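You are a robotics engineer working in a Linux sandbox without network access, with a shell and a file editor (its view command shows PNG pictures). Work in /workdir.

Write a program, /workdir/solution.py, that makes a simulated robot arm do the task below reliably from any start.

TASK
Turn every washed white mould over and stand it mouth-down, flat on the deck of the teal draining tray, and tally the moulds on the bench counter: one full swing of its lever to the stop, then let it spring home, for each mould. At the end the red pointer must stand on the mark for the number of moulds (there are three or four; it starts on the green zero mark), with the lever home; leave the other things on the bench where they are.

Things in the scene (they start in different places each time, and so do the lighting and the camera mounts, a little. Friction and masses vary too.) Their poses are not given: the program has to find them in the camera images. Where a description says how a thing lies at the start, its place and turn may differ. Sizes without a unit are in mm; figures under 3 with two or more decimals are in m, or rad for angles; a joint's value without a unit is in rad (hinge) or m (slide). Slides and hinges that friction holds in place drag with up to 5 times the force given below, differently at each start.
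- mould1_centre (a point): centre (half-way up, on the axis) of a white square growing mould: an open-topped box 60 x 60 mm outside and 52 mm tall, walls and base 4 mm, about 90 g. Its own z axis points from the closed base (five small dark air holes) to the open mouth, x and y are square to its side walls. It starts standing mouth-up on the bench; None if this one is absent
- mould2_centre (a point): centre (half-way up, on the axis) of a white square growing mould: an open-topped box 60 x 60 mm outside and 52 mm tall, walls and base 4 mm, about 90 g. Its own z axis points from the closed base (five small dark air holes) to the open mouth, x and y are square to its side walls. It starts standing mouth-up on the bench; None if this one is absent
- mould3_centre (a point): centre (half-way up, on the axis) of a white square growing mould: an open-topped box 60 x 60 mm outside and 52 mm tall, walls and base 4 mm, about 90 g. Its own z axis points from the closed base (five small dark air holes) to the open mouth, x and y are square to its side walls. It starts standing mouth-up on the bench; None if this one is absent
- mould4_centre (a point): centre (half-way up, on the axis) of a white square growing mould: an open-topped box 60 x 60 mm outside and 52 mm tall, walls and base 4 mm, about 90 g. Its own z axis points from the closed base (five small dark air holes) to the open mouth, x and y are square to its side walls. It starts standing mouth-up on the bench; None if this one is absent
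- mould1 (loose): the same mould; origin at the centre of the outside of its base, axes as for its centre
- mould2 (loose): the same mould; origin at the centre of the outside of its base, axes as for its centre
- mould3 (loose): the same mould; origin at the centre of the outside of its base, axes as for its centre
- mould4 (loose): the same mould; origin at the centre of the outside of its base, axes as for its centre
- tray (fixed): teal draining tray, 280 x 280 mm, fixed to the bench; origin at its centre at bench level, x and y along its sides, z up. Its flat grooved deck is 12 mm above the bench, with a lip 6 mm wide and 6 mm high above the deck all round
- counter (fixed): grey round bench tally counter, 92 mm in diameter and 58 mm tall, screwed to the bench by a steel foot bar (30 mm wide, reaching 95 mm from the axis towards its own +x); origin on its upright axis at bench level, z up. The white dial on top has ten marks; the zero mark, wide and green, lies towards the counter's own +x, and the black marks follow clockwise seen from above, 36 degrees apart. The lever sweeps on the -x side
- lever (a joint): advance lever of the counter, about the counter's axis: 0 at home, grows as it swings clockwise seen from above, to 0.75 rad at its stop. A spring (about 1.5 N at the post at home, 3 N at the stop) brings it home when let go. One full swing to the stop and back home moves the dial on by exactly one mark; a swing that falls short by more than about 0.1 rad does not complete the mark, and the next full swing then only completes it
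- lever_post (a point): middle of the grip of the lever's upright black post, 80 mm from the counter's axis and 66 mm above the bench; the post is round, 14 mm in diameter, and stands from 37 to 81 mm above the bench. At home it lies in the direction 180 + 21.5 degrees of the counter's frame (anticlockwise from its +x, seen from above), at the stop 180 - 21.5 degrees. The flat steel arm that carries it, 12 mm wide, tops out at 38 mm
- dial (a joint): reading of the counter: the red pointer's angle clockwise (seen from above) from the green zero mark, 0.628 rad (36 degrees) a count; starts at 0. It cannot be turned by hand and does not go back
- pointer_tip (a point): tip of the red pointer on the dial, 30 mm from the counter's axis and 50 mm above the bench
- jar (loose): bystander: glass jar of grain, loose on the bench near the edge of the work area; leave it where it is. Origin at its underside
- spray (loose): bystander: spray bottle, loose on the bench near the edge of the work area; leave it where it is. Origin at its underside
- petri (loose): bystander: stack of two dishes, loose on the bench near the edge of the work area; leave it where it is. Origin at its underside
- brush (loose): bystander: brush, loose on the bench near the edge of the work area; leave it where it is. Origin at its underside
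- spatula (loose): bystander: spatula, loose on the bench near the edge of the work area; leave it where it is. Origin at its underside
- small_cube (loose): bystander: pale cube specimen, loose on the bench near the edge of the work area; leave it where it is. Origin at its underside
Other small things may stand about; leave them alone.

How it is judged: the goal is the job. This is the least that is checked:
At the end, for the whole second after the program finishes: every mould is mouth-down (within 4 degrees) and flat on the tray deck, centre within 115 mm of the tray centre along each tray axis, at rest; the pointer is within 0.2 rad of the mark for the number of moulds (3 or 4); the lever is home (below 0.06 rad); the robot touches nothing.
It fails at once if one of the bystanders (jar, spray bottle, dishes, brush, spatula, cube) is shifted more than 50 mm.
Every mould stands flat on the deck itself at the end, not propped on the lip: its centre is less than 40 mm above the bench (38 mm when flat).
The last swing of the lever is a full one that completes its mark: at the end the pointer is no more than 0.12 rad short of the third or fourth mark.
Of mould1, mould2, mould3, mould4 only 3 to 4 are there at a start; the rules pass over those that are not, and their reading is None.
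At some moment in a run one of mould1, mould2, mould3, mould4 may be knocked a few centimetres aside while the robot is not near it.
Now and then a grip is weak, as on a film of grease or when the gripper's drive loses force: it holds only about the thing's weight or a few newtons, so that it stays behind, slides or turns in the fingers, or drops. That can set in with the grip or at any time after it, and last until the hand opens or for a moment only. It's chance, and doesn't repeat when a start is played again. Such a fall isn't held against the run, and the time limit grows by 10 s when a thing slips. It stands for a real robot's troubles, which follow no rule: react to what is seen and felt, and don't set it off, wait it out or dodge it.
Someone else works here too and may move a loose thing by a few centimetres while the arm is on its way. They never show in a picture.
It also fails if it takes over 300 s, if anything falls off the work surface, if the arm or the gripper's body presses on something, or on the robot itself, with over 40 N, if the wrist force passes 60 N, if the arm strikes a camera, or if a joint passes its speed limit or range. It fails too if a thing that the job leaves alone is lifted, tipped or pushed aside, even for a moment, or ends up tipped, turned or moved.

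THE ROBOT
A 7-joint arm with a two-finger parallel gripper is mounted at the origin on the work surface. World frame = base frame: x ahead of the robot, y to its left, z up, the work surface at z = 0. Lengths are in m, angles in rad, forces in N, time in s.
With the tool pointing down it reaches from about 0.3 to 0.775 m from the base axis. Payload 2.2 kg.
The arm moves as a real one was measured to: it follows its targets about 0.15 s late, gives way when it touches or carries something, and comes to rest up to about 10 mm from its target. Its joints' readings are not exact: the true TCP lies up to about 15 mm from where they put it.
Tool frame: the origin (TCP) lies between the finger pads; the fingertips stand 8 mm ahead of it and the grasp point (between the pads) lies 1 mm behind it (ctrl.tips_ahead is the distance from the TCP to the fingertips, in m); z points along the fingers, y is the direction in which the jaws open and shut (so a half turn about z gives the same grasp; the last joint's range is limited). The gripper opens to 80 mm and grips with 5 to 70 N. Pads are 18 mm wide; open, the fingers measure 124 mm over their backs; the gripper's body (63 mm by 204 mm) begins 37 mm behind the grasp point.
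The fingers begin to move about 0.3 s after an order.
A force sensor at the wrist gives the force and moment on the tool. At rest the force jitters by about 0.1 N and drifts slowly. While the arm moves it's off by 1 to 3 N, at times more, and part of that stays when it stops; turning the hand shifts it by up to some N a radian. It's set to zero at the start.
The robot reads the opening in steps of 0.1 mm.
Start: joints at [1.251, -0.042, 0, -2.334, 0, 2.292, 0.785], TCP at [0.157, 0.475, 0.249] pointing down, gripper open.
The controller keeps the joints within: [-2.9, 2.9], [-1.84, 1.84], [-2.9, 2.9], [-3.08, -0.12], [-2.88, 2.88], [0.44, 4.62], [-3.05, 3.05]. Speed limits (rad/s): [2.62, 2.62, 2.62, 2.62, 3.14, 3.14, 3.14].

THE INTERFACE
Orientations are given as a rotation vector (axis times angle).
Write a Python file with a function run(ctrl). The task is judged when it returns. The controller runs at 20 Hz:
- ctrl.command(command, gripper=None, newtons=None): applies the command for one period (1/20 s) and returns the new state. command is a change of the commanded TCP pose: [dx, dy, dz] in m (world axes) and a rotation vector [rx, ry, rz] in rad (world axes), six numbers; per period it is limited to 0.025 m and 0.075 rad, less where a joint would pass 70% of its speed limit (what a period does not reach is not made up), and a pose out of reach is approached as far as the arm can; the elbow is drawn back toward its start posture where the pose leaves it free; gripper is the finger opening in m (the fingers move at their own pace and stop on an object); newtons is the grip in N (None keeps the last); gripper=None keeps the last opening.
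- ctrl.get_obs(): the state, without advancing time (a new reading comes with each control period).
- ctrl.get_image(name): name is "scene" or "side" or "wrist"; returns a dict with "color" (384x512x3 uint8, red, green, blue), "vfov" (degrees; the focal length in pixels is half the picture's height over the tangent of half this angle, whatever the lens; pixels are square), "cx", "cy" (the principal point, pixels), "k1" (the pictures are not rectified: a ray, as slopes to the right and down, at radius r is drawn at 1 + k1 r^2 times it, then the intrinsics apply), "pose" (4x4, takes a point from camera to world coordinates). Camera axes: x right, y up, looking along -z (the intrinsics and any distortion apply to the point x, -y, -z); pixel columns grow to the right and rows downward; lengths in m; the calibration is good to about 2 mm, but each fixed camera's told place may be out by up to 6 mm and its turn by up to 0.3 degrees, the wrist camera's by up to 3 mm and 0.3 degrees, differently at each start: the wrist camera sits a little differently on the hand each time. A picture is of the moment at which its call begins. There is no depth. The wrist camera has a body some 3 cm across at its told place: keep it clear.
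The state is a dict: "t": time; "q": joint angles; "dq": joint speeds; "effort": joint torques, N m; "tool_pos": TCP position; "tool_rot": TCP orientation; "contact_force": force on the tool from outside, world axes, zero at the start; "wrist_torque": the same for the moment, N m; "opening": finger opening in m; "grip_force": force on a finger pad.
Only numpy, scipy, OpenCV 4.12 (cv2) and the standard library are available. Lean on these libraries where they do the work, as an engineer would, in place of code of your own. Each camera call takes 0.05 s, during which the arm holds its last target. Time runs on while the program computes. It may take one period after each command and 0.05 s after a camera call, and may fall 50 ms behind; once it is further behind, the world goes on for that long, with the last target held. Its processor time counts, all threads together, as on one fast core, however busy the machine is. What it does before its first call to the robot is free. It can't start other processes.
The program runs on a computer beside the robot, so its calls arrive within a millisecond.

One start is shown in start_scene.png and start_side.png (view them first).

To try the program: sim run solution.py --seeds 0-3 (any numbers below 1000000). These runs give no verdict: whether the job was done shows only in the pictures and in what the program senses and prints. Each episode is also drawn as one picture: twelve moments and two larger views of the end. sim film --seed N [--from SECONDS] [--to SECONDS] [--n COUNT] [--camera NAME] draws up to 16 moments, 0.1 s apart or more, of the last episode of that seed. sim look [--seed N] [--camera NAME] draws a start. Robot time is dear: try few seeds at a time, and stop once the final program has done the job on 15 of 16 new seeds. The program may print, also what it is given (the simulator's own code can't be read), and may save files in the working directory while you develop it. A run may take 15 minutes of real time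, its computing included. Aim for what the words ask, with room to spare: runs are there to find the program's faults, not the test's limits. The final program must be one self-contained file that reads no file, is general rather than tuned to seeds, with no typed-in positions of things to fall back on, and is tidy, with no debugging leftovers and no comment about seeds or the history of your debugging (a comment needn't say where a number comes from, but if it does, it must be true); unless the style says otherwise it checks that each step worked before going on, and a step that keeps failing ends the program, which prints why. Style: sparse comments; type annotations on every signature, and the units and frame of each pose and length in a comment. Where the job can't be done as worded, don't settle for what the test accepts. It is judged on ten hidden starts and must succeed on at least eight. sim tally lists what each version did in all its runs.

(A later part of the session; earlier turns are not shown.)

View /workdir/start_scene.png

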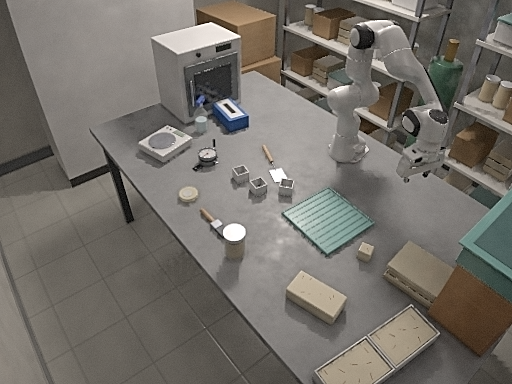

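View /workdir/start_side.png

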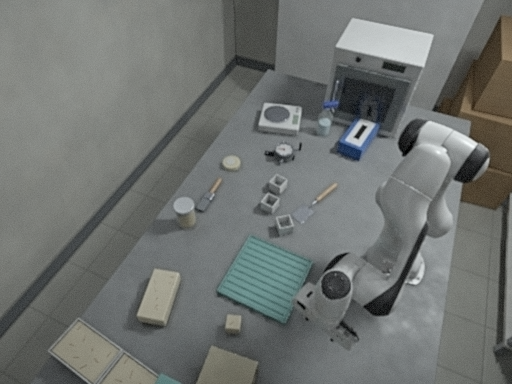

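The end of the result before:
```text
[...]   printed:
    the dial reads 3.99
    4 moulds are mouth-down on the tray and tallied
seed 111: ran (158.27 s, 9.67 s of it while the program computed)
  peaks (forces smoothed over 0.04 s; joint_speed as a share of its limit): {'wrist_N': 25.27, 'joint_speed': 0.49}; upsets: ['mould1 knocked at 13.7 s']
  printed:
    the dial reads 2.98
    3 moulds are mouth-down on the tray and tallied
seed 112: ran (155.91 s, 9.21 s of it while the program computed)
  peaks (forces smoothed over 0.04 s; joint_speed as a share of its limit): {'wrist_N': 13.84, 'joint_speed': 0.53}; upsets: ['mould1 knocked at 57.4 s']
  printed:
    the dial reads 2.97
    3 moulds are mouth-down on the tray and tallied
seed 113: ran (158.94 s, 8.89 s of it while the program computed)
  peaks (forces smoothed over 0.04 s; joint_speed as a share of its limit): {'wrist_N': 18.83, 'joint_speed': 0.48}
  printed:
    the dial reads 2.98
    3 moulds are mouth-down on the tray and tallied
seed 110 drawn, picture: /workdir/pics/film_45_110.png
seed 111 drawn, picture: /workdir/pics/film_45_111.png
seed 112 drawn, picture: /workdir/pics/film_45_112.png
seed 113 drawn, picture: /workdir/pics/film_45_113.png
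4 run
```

```bash
cd /workdir; sim run solution.py --seeds 114-117; cat > dev/ends.py <<'E'
import sys,cv2,glob,os,numpy as np
ims=[]
for s in sys.argv[1:]:
    f=max(glob.glob(f'/workdir/pics/film_*_{s}.png'),key=os.path.getmtime);I=cv2.imread(f)
    a=cv2.resize(I[0:225,0:300][60:200,80:260],(386,300),interpolation=cv2.INTER_CUBIC);b=cv2.resize(I[450:675,900:1200][60:200,80:260],(386,300),interpolation=cv2.INTER_CUBIC)
    im=np.hstack([a,b,cv2.resize(I[675:,:600],(400,300),interpolation=cv2.INTER_AREA),I[675:,600:][80:380,150:480]]);cv2.putText(im,s,(5,25),0,.9,(0,255,255),2);ims.append(im)
cv2.imwrite('/workdir/dev/m.png',np.vstack(ims))
E
python dev/ends.py 110 111 112 113; cp dev/m.png dev/m1.png; python dev/ends.py 114 115 116 117
```

View /workdir/dev/m1.png

View /workdir/dev/m.png

```text
seed 114: ran (194.97 s, 9.17 s of it while the program computed)
  peaks (forces smoothed over 0.04 s; joint_speed as a share of its limit): {'wrist_N': 18.98, 'joint_speed': 0.5}; upsets: ['mould1 knocked at 9.5 s']
  printed:
    the dial reads 3.97
    4 moulds are mouth-down on the tray and tallied
seed 115: ran (196.12 s, 10.62 s of it while the program computed)
  peaks (forces smoothed over 0.04 s; joint_speed as a share of its limit): {'wrist_N': 21.1, 'joint_speed': 0.53}; upsets: ['mould1 knocked at 49.6 s']
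  printed:
    48 s: the mould did not meet the deck as expected (+19 mm)
    the dial reads 3.98
    4 moulds are mouth-down on the tray and tallied
seed 116: ran (148.37 s, 6.97 s of it while the program computed)
  peaks (forces smoothed over 0.04 s; joint_speed as a share of its limit): {'wrist_N': 18.46, 'joint_speed': 0.51}; upsets: ['mould3 knocked at 50.4 s']
  printed:
    the dial reads 2.98
    3 moulds are mouth-down on the tray and tallied
seed 117: ran (196.51 s, 8.31 s of it while the program computed)
  peaks (forces smoothed over 0.04 s; joint_speed as a share of its limit): {'wrist_N': 20.43, 'joint_speed': 0.49}; upsets: ['mould1 was moved 29 mm at 33.8 s', 'mould1 knocked at 53.0 s']
  printed:
    the dial reads 3.99
    4 moulds are mouth-down on the tray and tallied
seed 114 drawn, picture: /workdir/pics/film_49_114.png
seed 115 drawn, picture: /workdir/pics/film_49_115.png
seed 116 drawn, picture: /workdir/pics/film_49_116.png
seed 117 drawn, picture: /workdir/pics/film_49_117.png
4 run
```

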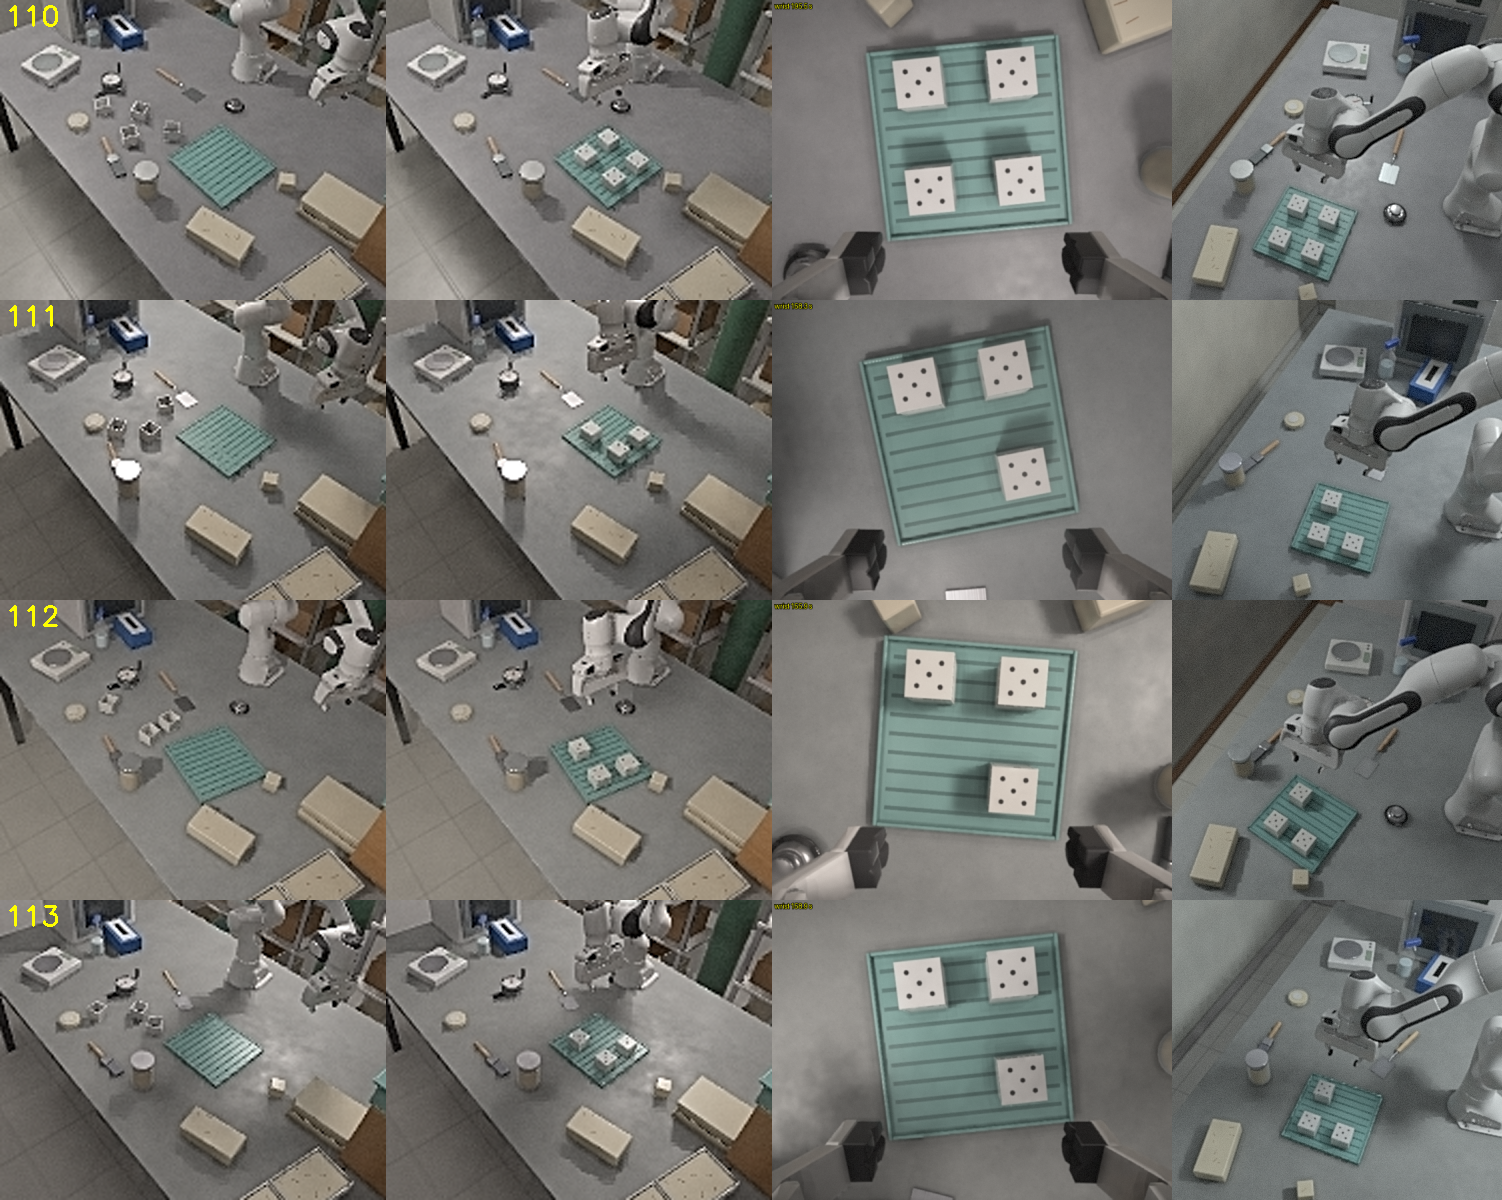

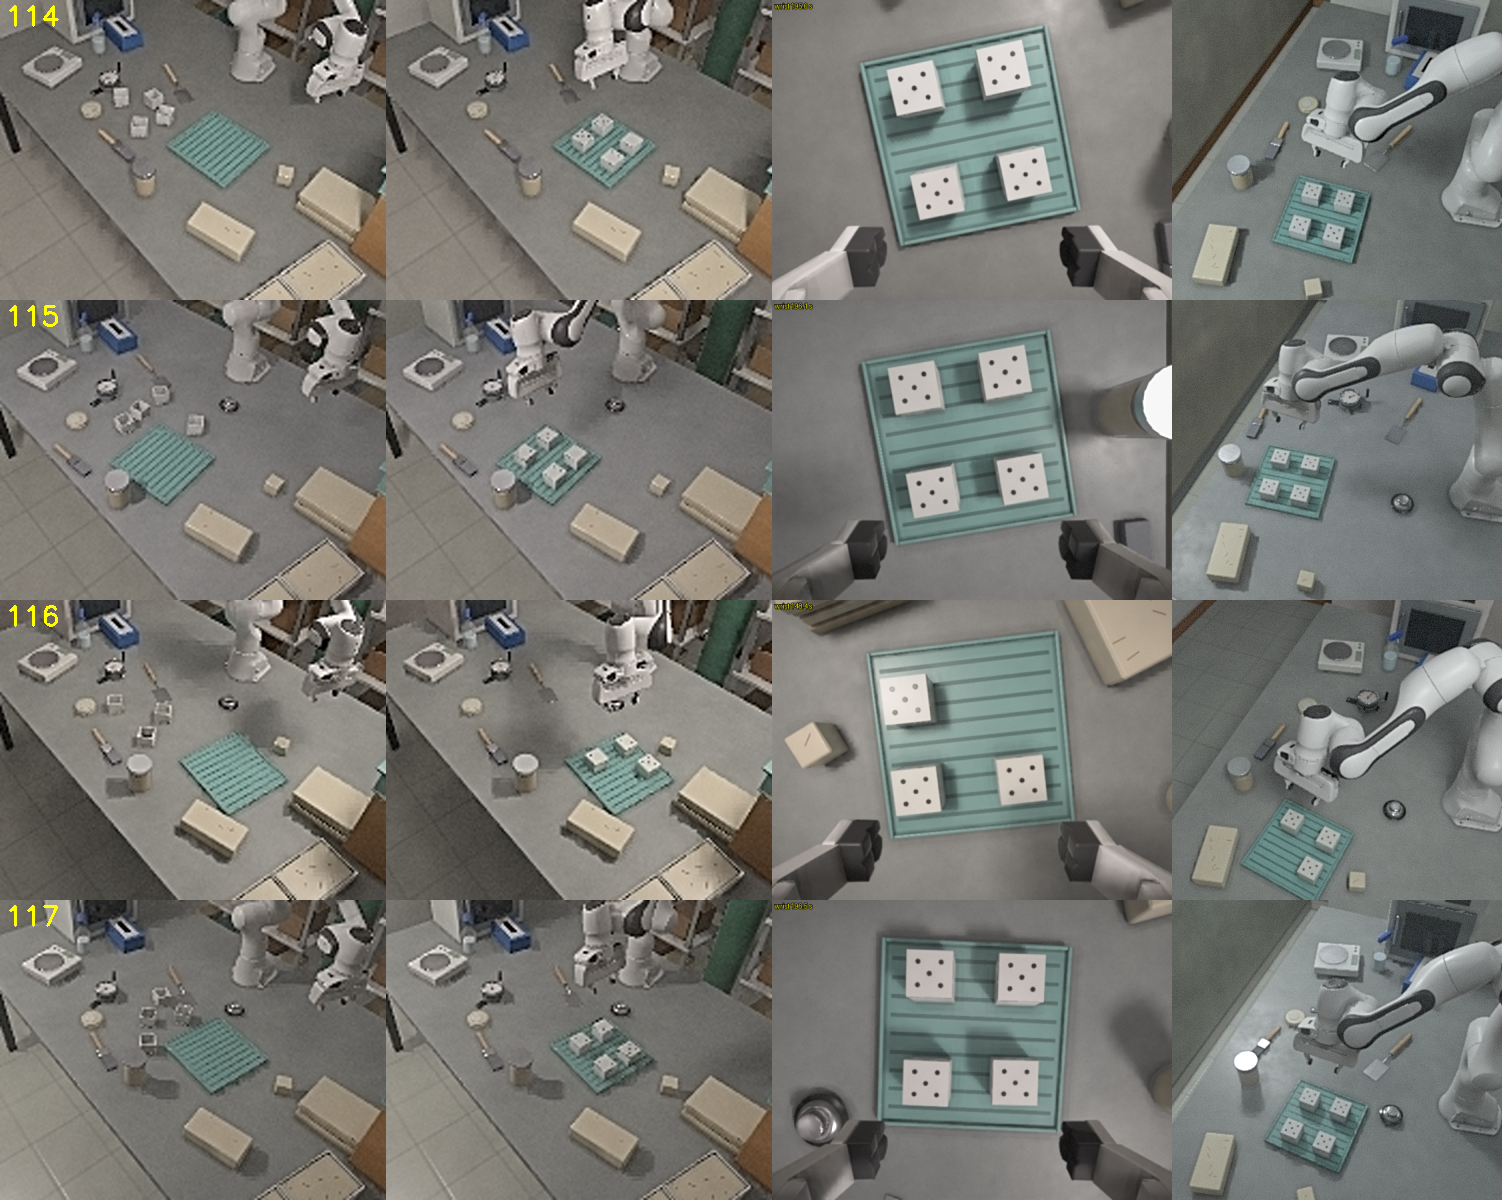

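```bash
cd /workdir; sim run solution.py --seeds 118-121; python dev/ends.py 118 119 120 121
```

View /workdir/dev/m.png

```text
seed 118: ran (199.67 s, 9.43 s of it while the program computed)
  peaks (forces smoothed over 0.04 s; joint_speed as a share of its limit): {'wrist_N': 25.31, 'joint_speed': 0.5}; upsets: ['mould2 knocked at 25.1 s', 'mould1 was moved 15 mm at 34.3 s']
  printed:
    110 s: the mould did not meet the deck as expected (+10 mm)
    the dial reads 3.98
    4 moulds are mouth-down on the tray and tallied
seed 119: ran (162.05 s, 9.45 s of it while the program computed)
  peaks (forces smoothed over 0.04 s; joint_speed as a share of its limit): {'wrist_N': 20.37, 'joint_speed': 0.48}; upsets: ['mould1 was moved 27 mm at 35.1 s', 'mould2 knocked at 41.6 s']
  printed:
    36 s: the mould is not where it was
    the dial reads 2.98
    3 moulds are mouth-down on the tray and tallied
seed 120: ran (193.72 s, 9.62 s of it while the program computed)
  peaks (forces smoothed over 0.04 s; joint_speed as a share of its limit): {'wrist_N': 14.15, 'joint_speed': 0.54}
  printed:
    the dial reads 3.99
    4 moulds are mouth-down on the tray and tallied
seed 121: ran (189.63 s, 9.13 s of it while the program computed)
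  peaks (forces smoothed over 0.04 s; joint_speed as a share of its limit): {'wrist_N': 20.4, 'joint_speed': 0.6}; upsets: ['mould1 was moved 15 mm at 34.1 s', 'mould2 knocked at 62.5 s']
  printed:
    the dial reads 3.98
    4 moulds are mouth-down on the tray and tallied
seed 118 drawn, picture: /workdir/pics/film_53_118.png
seed 119 drawn, picture: /workdir/pics/film_53_119.png
seed 120 drawn, picture: /workdir/pics/film_53_120.png
seed 121 drawn, picture: /workdir/pics/film_53_121.png
4 run
```

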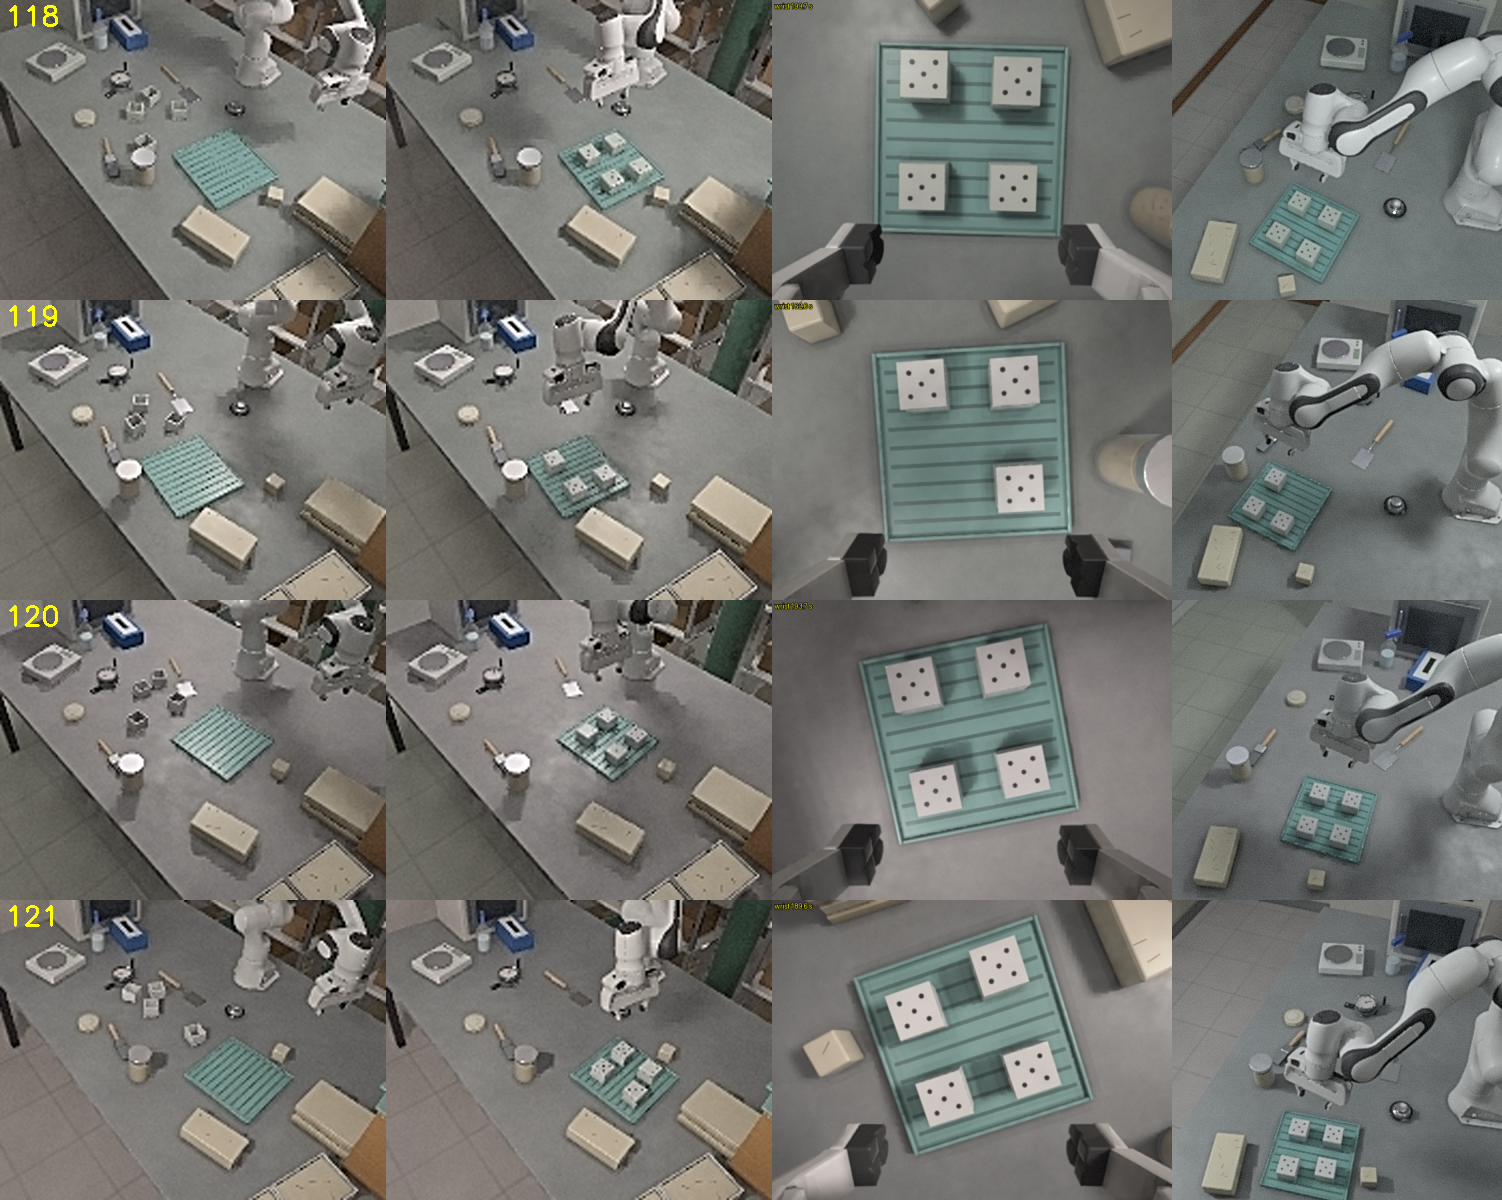

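```bash
cd /workdir; sim run solution.py --seeds 122-125; python dev/ends.py 122 123 124 125; md5sum solution.py; sim tally | tail -25
```

View /workdir/dev/m.png

```text
seed 122: ran (187.22 s, 12.53 s of it while the program computed)
  peaks (forces smoothed over 0.04 s; joint_speed as a share of its limit): {'wrist_N': 18.82, 'joint_speed': 0.49}; upsets: ['mould1 was moved 25 mm at 37.6 s', 'mould4 knocked at 63.2 s']
  printed:
    the dial reads 2.98
    3 moulds are mouth-down on the tray and tallied
seed 123: ran (198.34 s, 10.59 s of it while the program computed)
  peaks (forces smoothed over 0.04 s; joint_speed as a share of its limit): {'wrist_N': 15.98, 'joint_speed': 0.57}; upsets: ['mould1 was moved 18 mm at 34.1 s', 'mould4 knocked at 62.5 s']
  printed:
    the dial reads 4.00
    4 moulds are mouth-down on the tray and tallied
seed 124: ran (157.48 s, 7.43 s of it while the program computed)
  peaks (forces smoothed over 0.04 s; joint_speed as a share of its limit): {'wrist_N': 23.28, 'joint_speed': 0.54}; upsets: ['mould4 knocked at 27.3 s']
  printed:
    the dial reads 2.98
    3 moulds are mouth-down on the tray and tallied
seed 125: ran (194.79 s, 9.64 s of it while the program computed)
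  peaks (forces smoothed over 0.04 s; joint_speed as a share of its limit): {'wrist_N': 29.03, 'joint_speed': 0.49}; upsets: ['mould1 was moved 32 mm at 34.8 s']
  printed:
    the dial reads 3.99
    4 moulds are mouth-down on the tray and tallied
seed 122 drawn, picture: /workdir/pics/film_57_122.png
seed 123 drawn, picture: /workdir/pics/film_57_123.png
seed 124 drawn, picture: /workdir/pics/film_57_124.png
seed 125 drawn, picture: /workdir/pics/film_57_125.png
4 run
6d72fd4dd8c9a35c7bd08027db7c4129  solution.py
versions 1-5: 12 runs
version 6, dev/run.py: 4 runs, on seeds 2,6,14,27; peak wrist force 23 N, highest fall 1 mm, largest shift of a thing to be left alone 0 mm
version 7, dev/run.py: 4 runs, on seeds 3-5,7; peak wrist force 21 N, highest fall 66 mm, largest shift of a thing to be left alone 4 mm
version 8, dev/run.py: 3 runs, on seeds 3,8-9; peak wrist force 22 N, highest fall 13 mm, largest shift of a thing to be left alone 23 mm
version 9, dev/run.py: 1 runs, on seeds 9; peak wrist force 6 N, highest fall 13 mm, largest shift of a thing to be left alone 31 mm
version 10, solution.py: 4 runs, on seeds 100-103; peak wrist force 27 N, highest fall 0 mm, largest shift of a thing to be left alone 0 mm
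version 11, dev/run.py: 2 runs, on seeds 100,102; peak wrist force 5 N, highest fall 0 mm, largest shift of a thing to be left alone 0 mm
version 12, dev/run.py: 4 runs, on seeds 100,102,104-105; peak wrist force 3 N, highest fall 0 mm, largest shift of a thing to be left alone 0 mm
version 13, solution.py: 4 runs, on seeds 106-109; peak wrist force 22 N, highest fall 0 mm, largest shift of a thing to be left alone 4 mm
version 14, dev/run.py: 1 runs, on seeds 107; peak wrist force 3 N, highest fall 0 mm, largest shift of a thing to be left alone 0 mm
version 15, dev/run.py: 1 runs, on seeds 107; peak wrist force 8 N, highest fall 0 mm, largest shift of a thing to be left alone 0 mm
version 16, dev/run.py: 1 runs, on seeds 107; peak wrist force 14 N, highest fall 0 mm, largest shift of a thing to be left alone 0 mm
version 17, solution.py as it stands: 16 runs, on seeds 110-125; peak wrist force 29 N, highest fall 11 mm, largest shift of a thing to be left alone 0 mm
```

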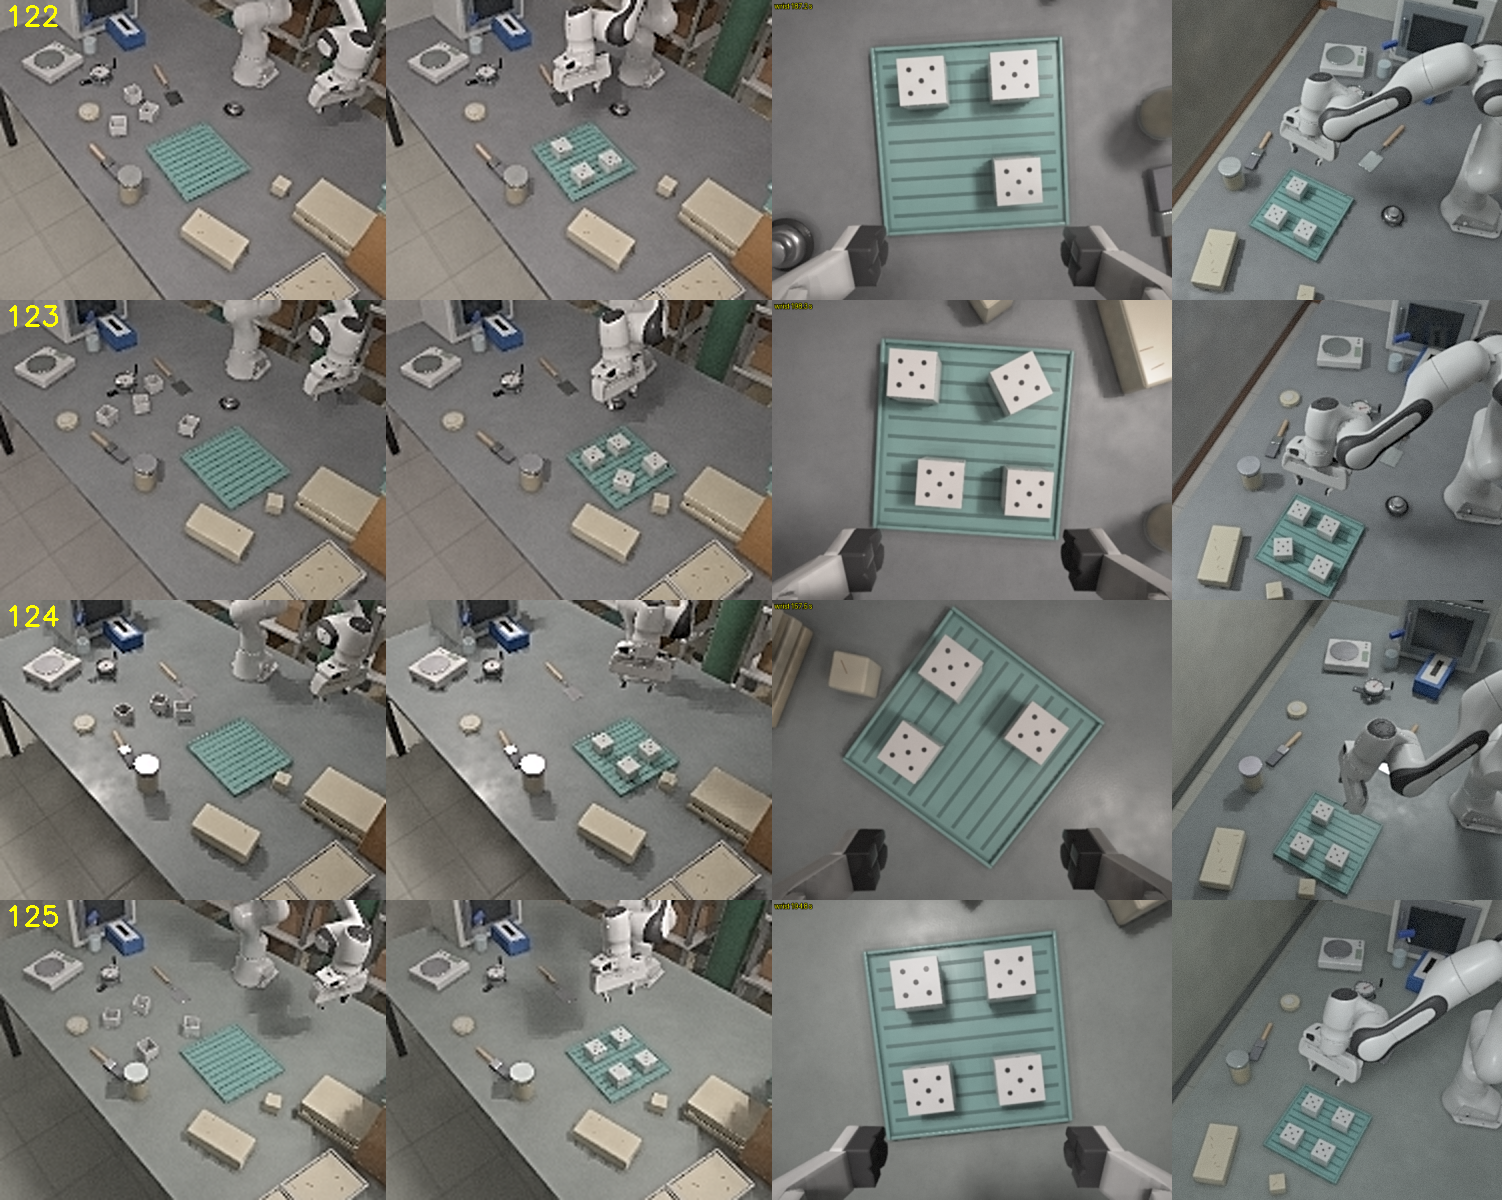

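```bash
cd /workdir; python - <<'E'
import subprocess,cv2,numpy as np
out=[]
for s in (106,108,109):
    row=[]
    for cam in ('scene','side'):
        f=subprocess.run(f'sim film --seed {s} --n 2 --camera {cam}',shell=True,capture_output=True,text=True).stdout.split()[-1]
        I=cv2.imread(f).astype(np.float32);print(f,I.shape)
        w=I.shape[0]*4//3;a,b=I[:,:w],I[:,w:2*w]
        d=np.log(cv2.GaussianBlur(a,(0,0),.6)+10)-np.log(cv2.GaussianBlur(b,(0,0),.6)+10);d-=np.median(d)
        h=a.shape[0];d=d[h//5:h*9//10,w//4:w*17//20]
        row.append(cv2.resize(np.uint8(np.clip(128+400*d,0,255)),(640,560),interpolation=cv2.INTER_CUBIC))
    out.append(np.vstack(row))
cv2.imwrite('dev/m.png',np.hstack(out))
E
```

View /workdir/dev/m.png

```text
/workdir/pics/part_2_106.png (450, 1200, 3)
/workdir/pics/part_3_106.png (450, 1200, 3)
/workdir/pics/part_4_108.png (450, 1200, 3)
/workdir/pics/part_5_108.png (450, 1200, 3)
/workdir/pics/part_6_109.png (450, 1200, 3)
/workdir/pics/part_7_109.png (450, 1200, 3)
```

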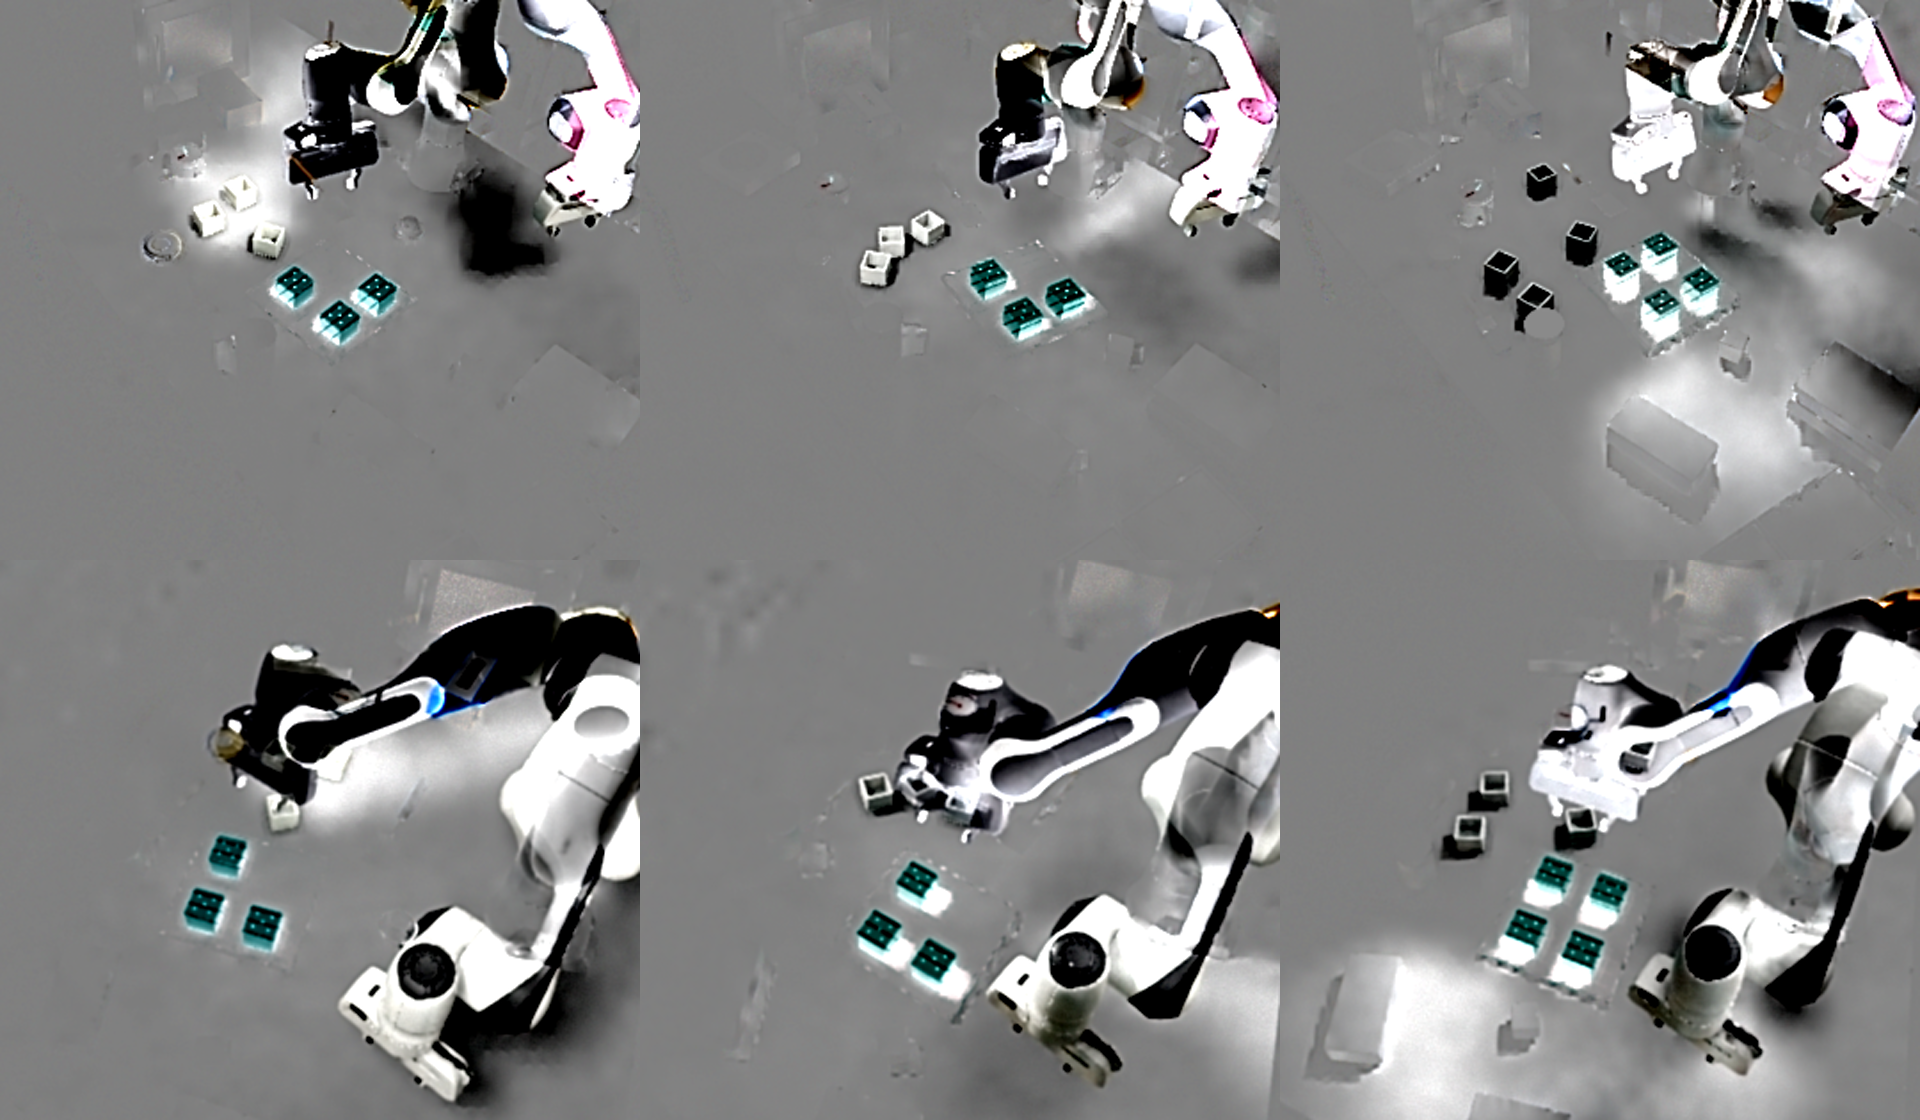

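```bash
cd /workdir; python - <<'E'
import subprocess,cv2,numpy as np
out=[]
for t0,t1 in ((0,47.9),(47.9,48.8),(48.8,158)):
    f=subprocess.run(f'sim film --seed 106 --from {t0} --to {t1} --n 2 --camera scene',shell=True,capture_output=True,text=True).stdout.split()[-1]
    I=cv2.imread(f).astype(np.float32);a,b=I[170:270,200:330],I[170:270,800:930]
    d=np.log(a+10)-np.log(b+10);d-=np.median(d)
    out.append(np.hstack([cv2.resize(np.uint8(x),None,fx=3.5,fy=3.5,interpolation=cv2.INTER_CUBIC) for x in (a,b,np.clip(128+400*d,0,255))]))
cv2.imwrite('dev/m.png',np.vstack(out))
E
```

View /workdir/dev/m.png

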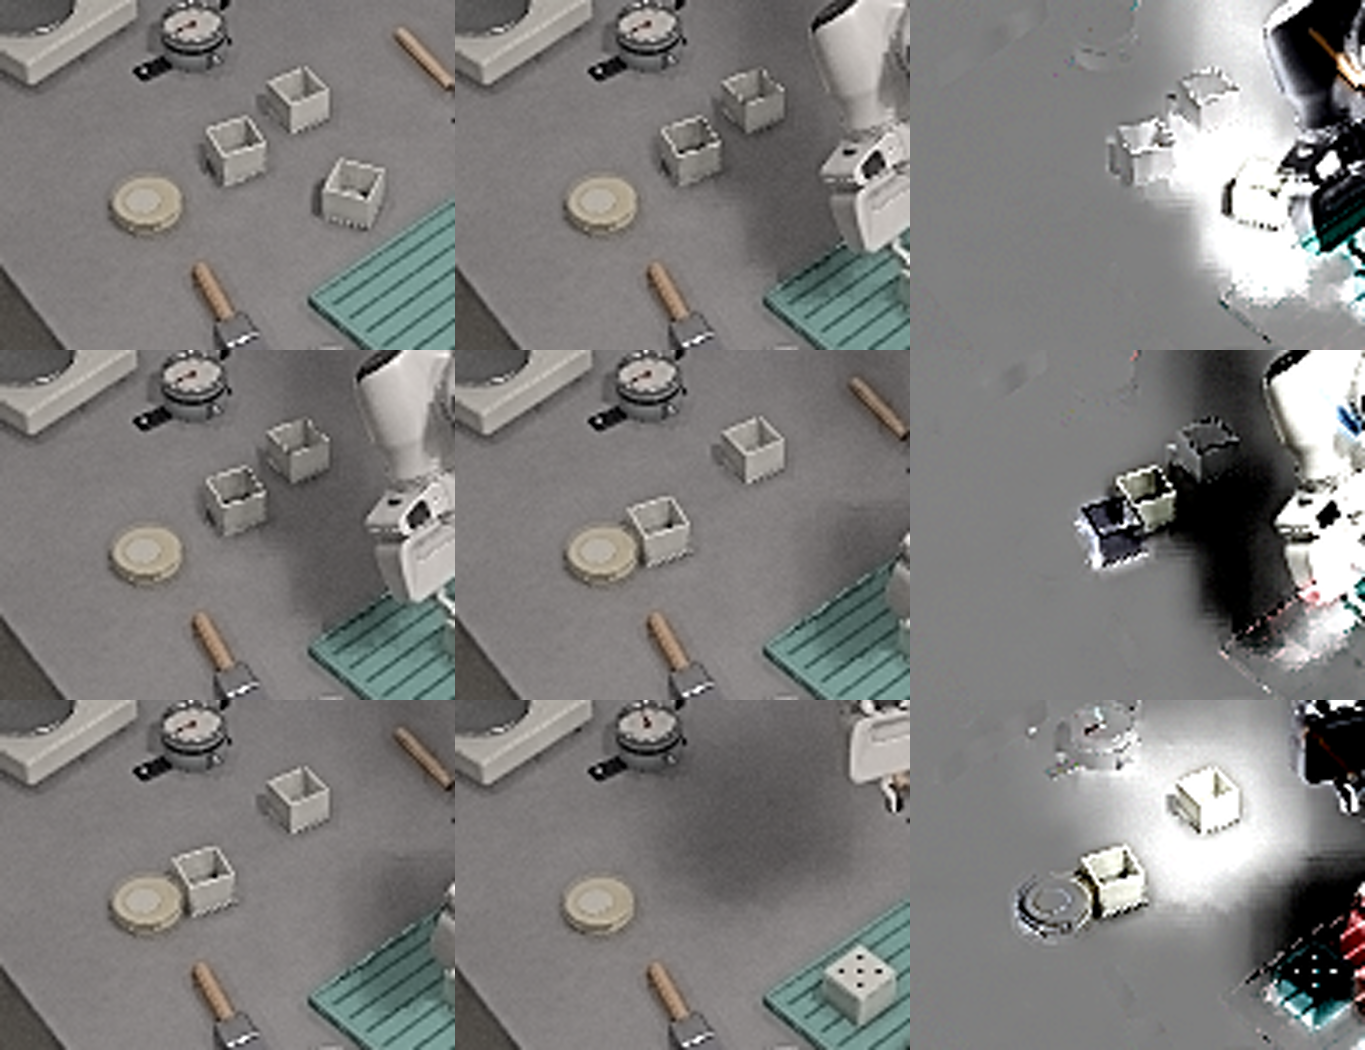

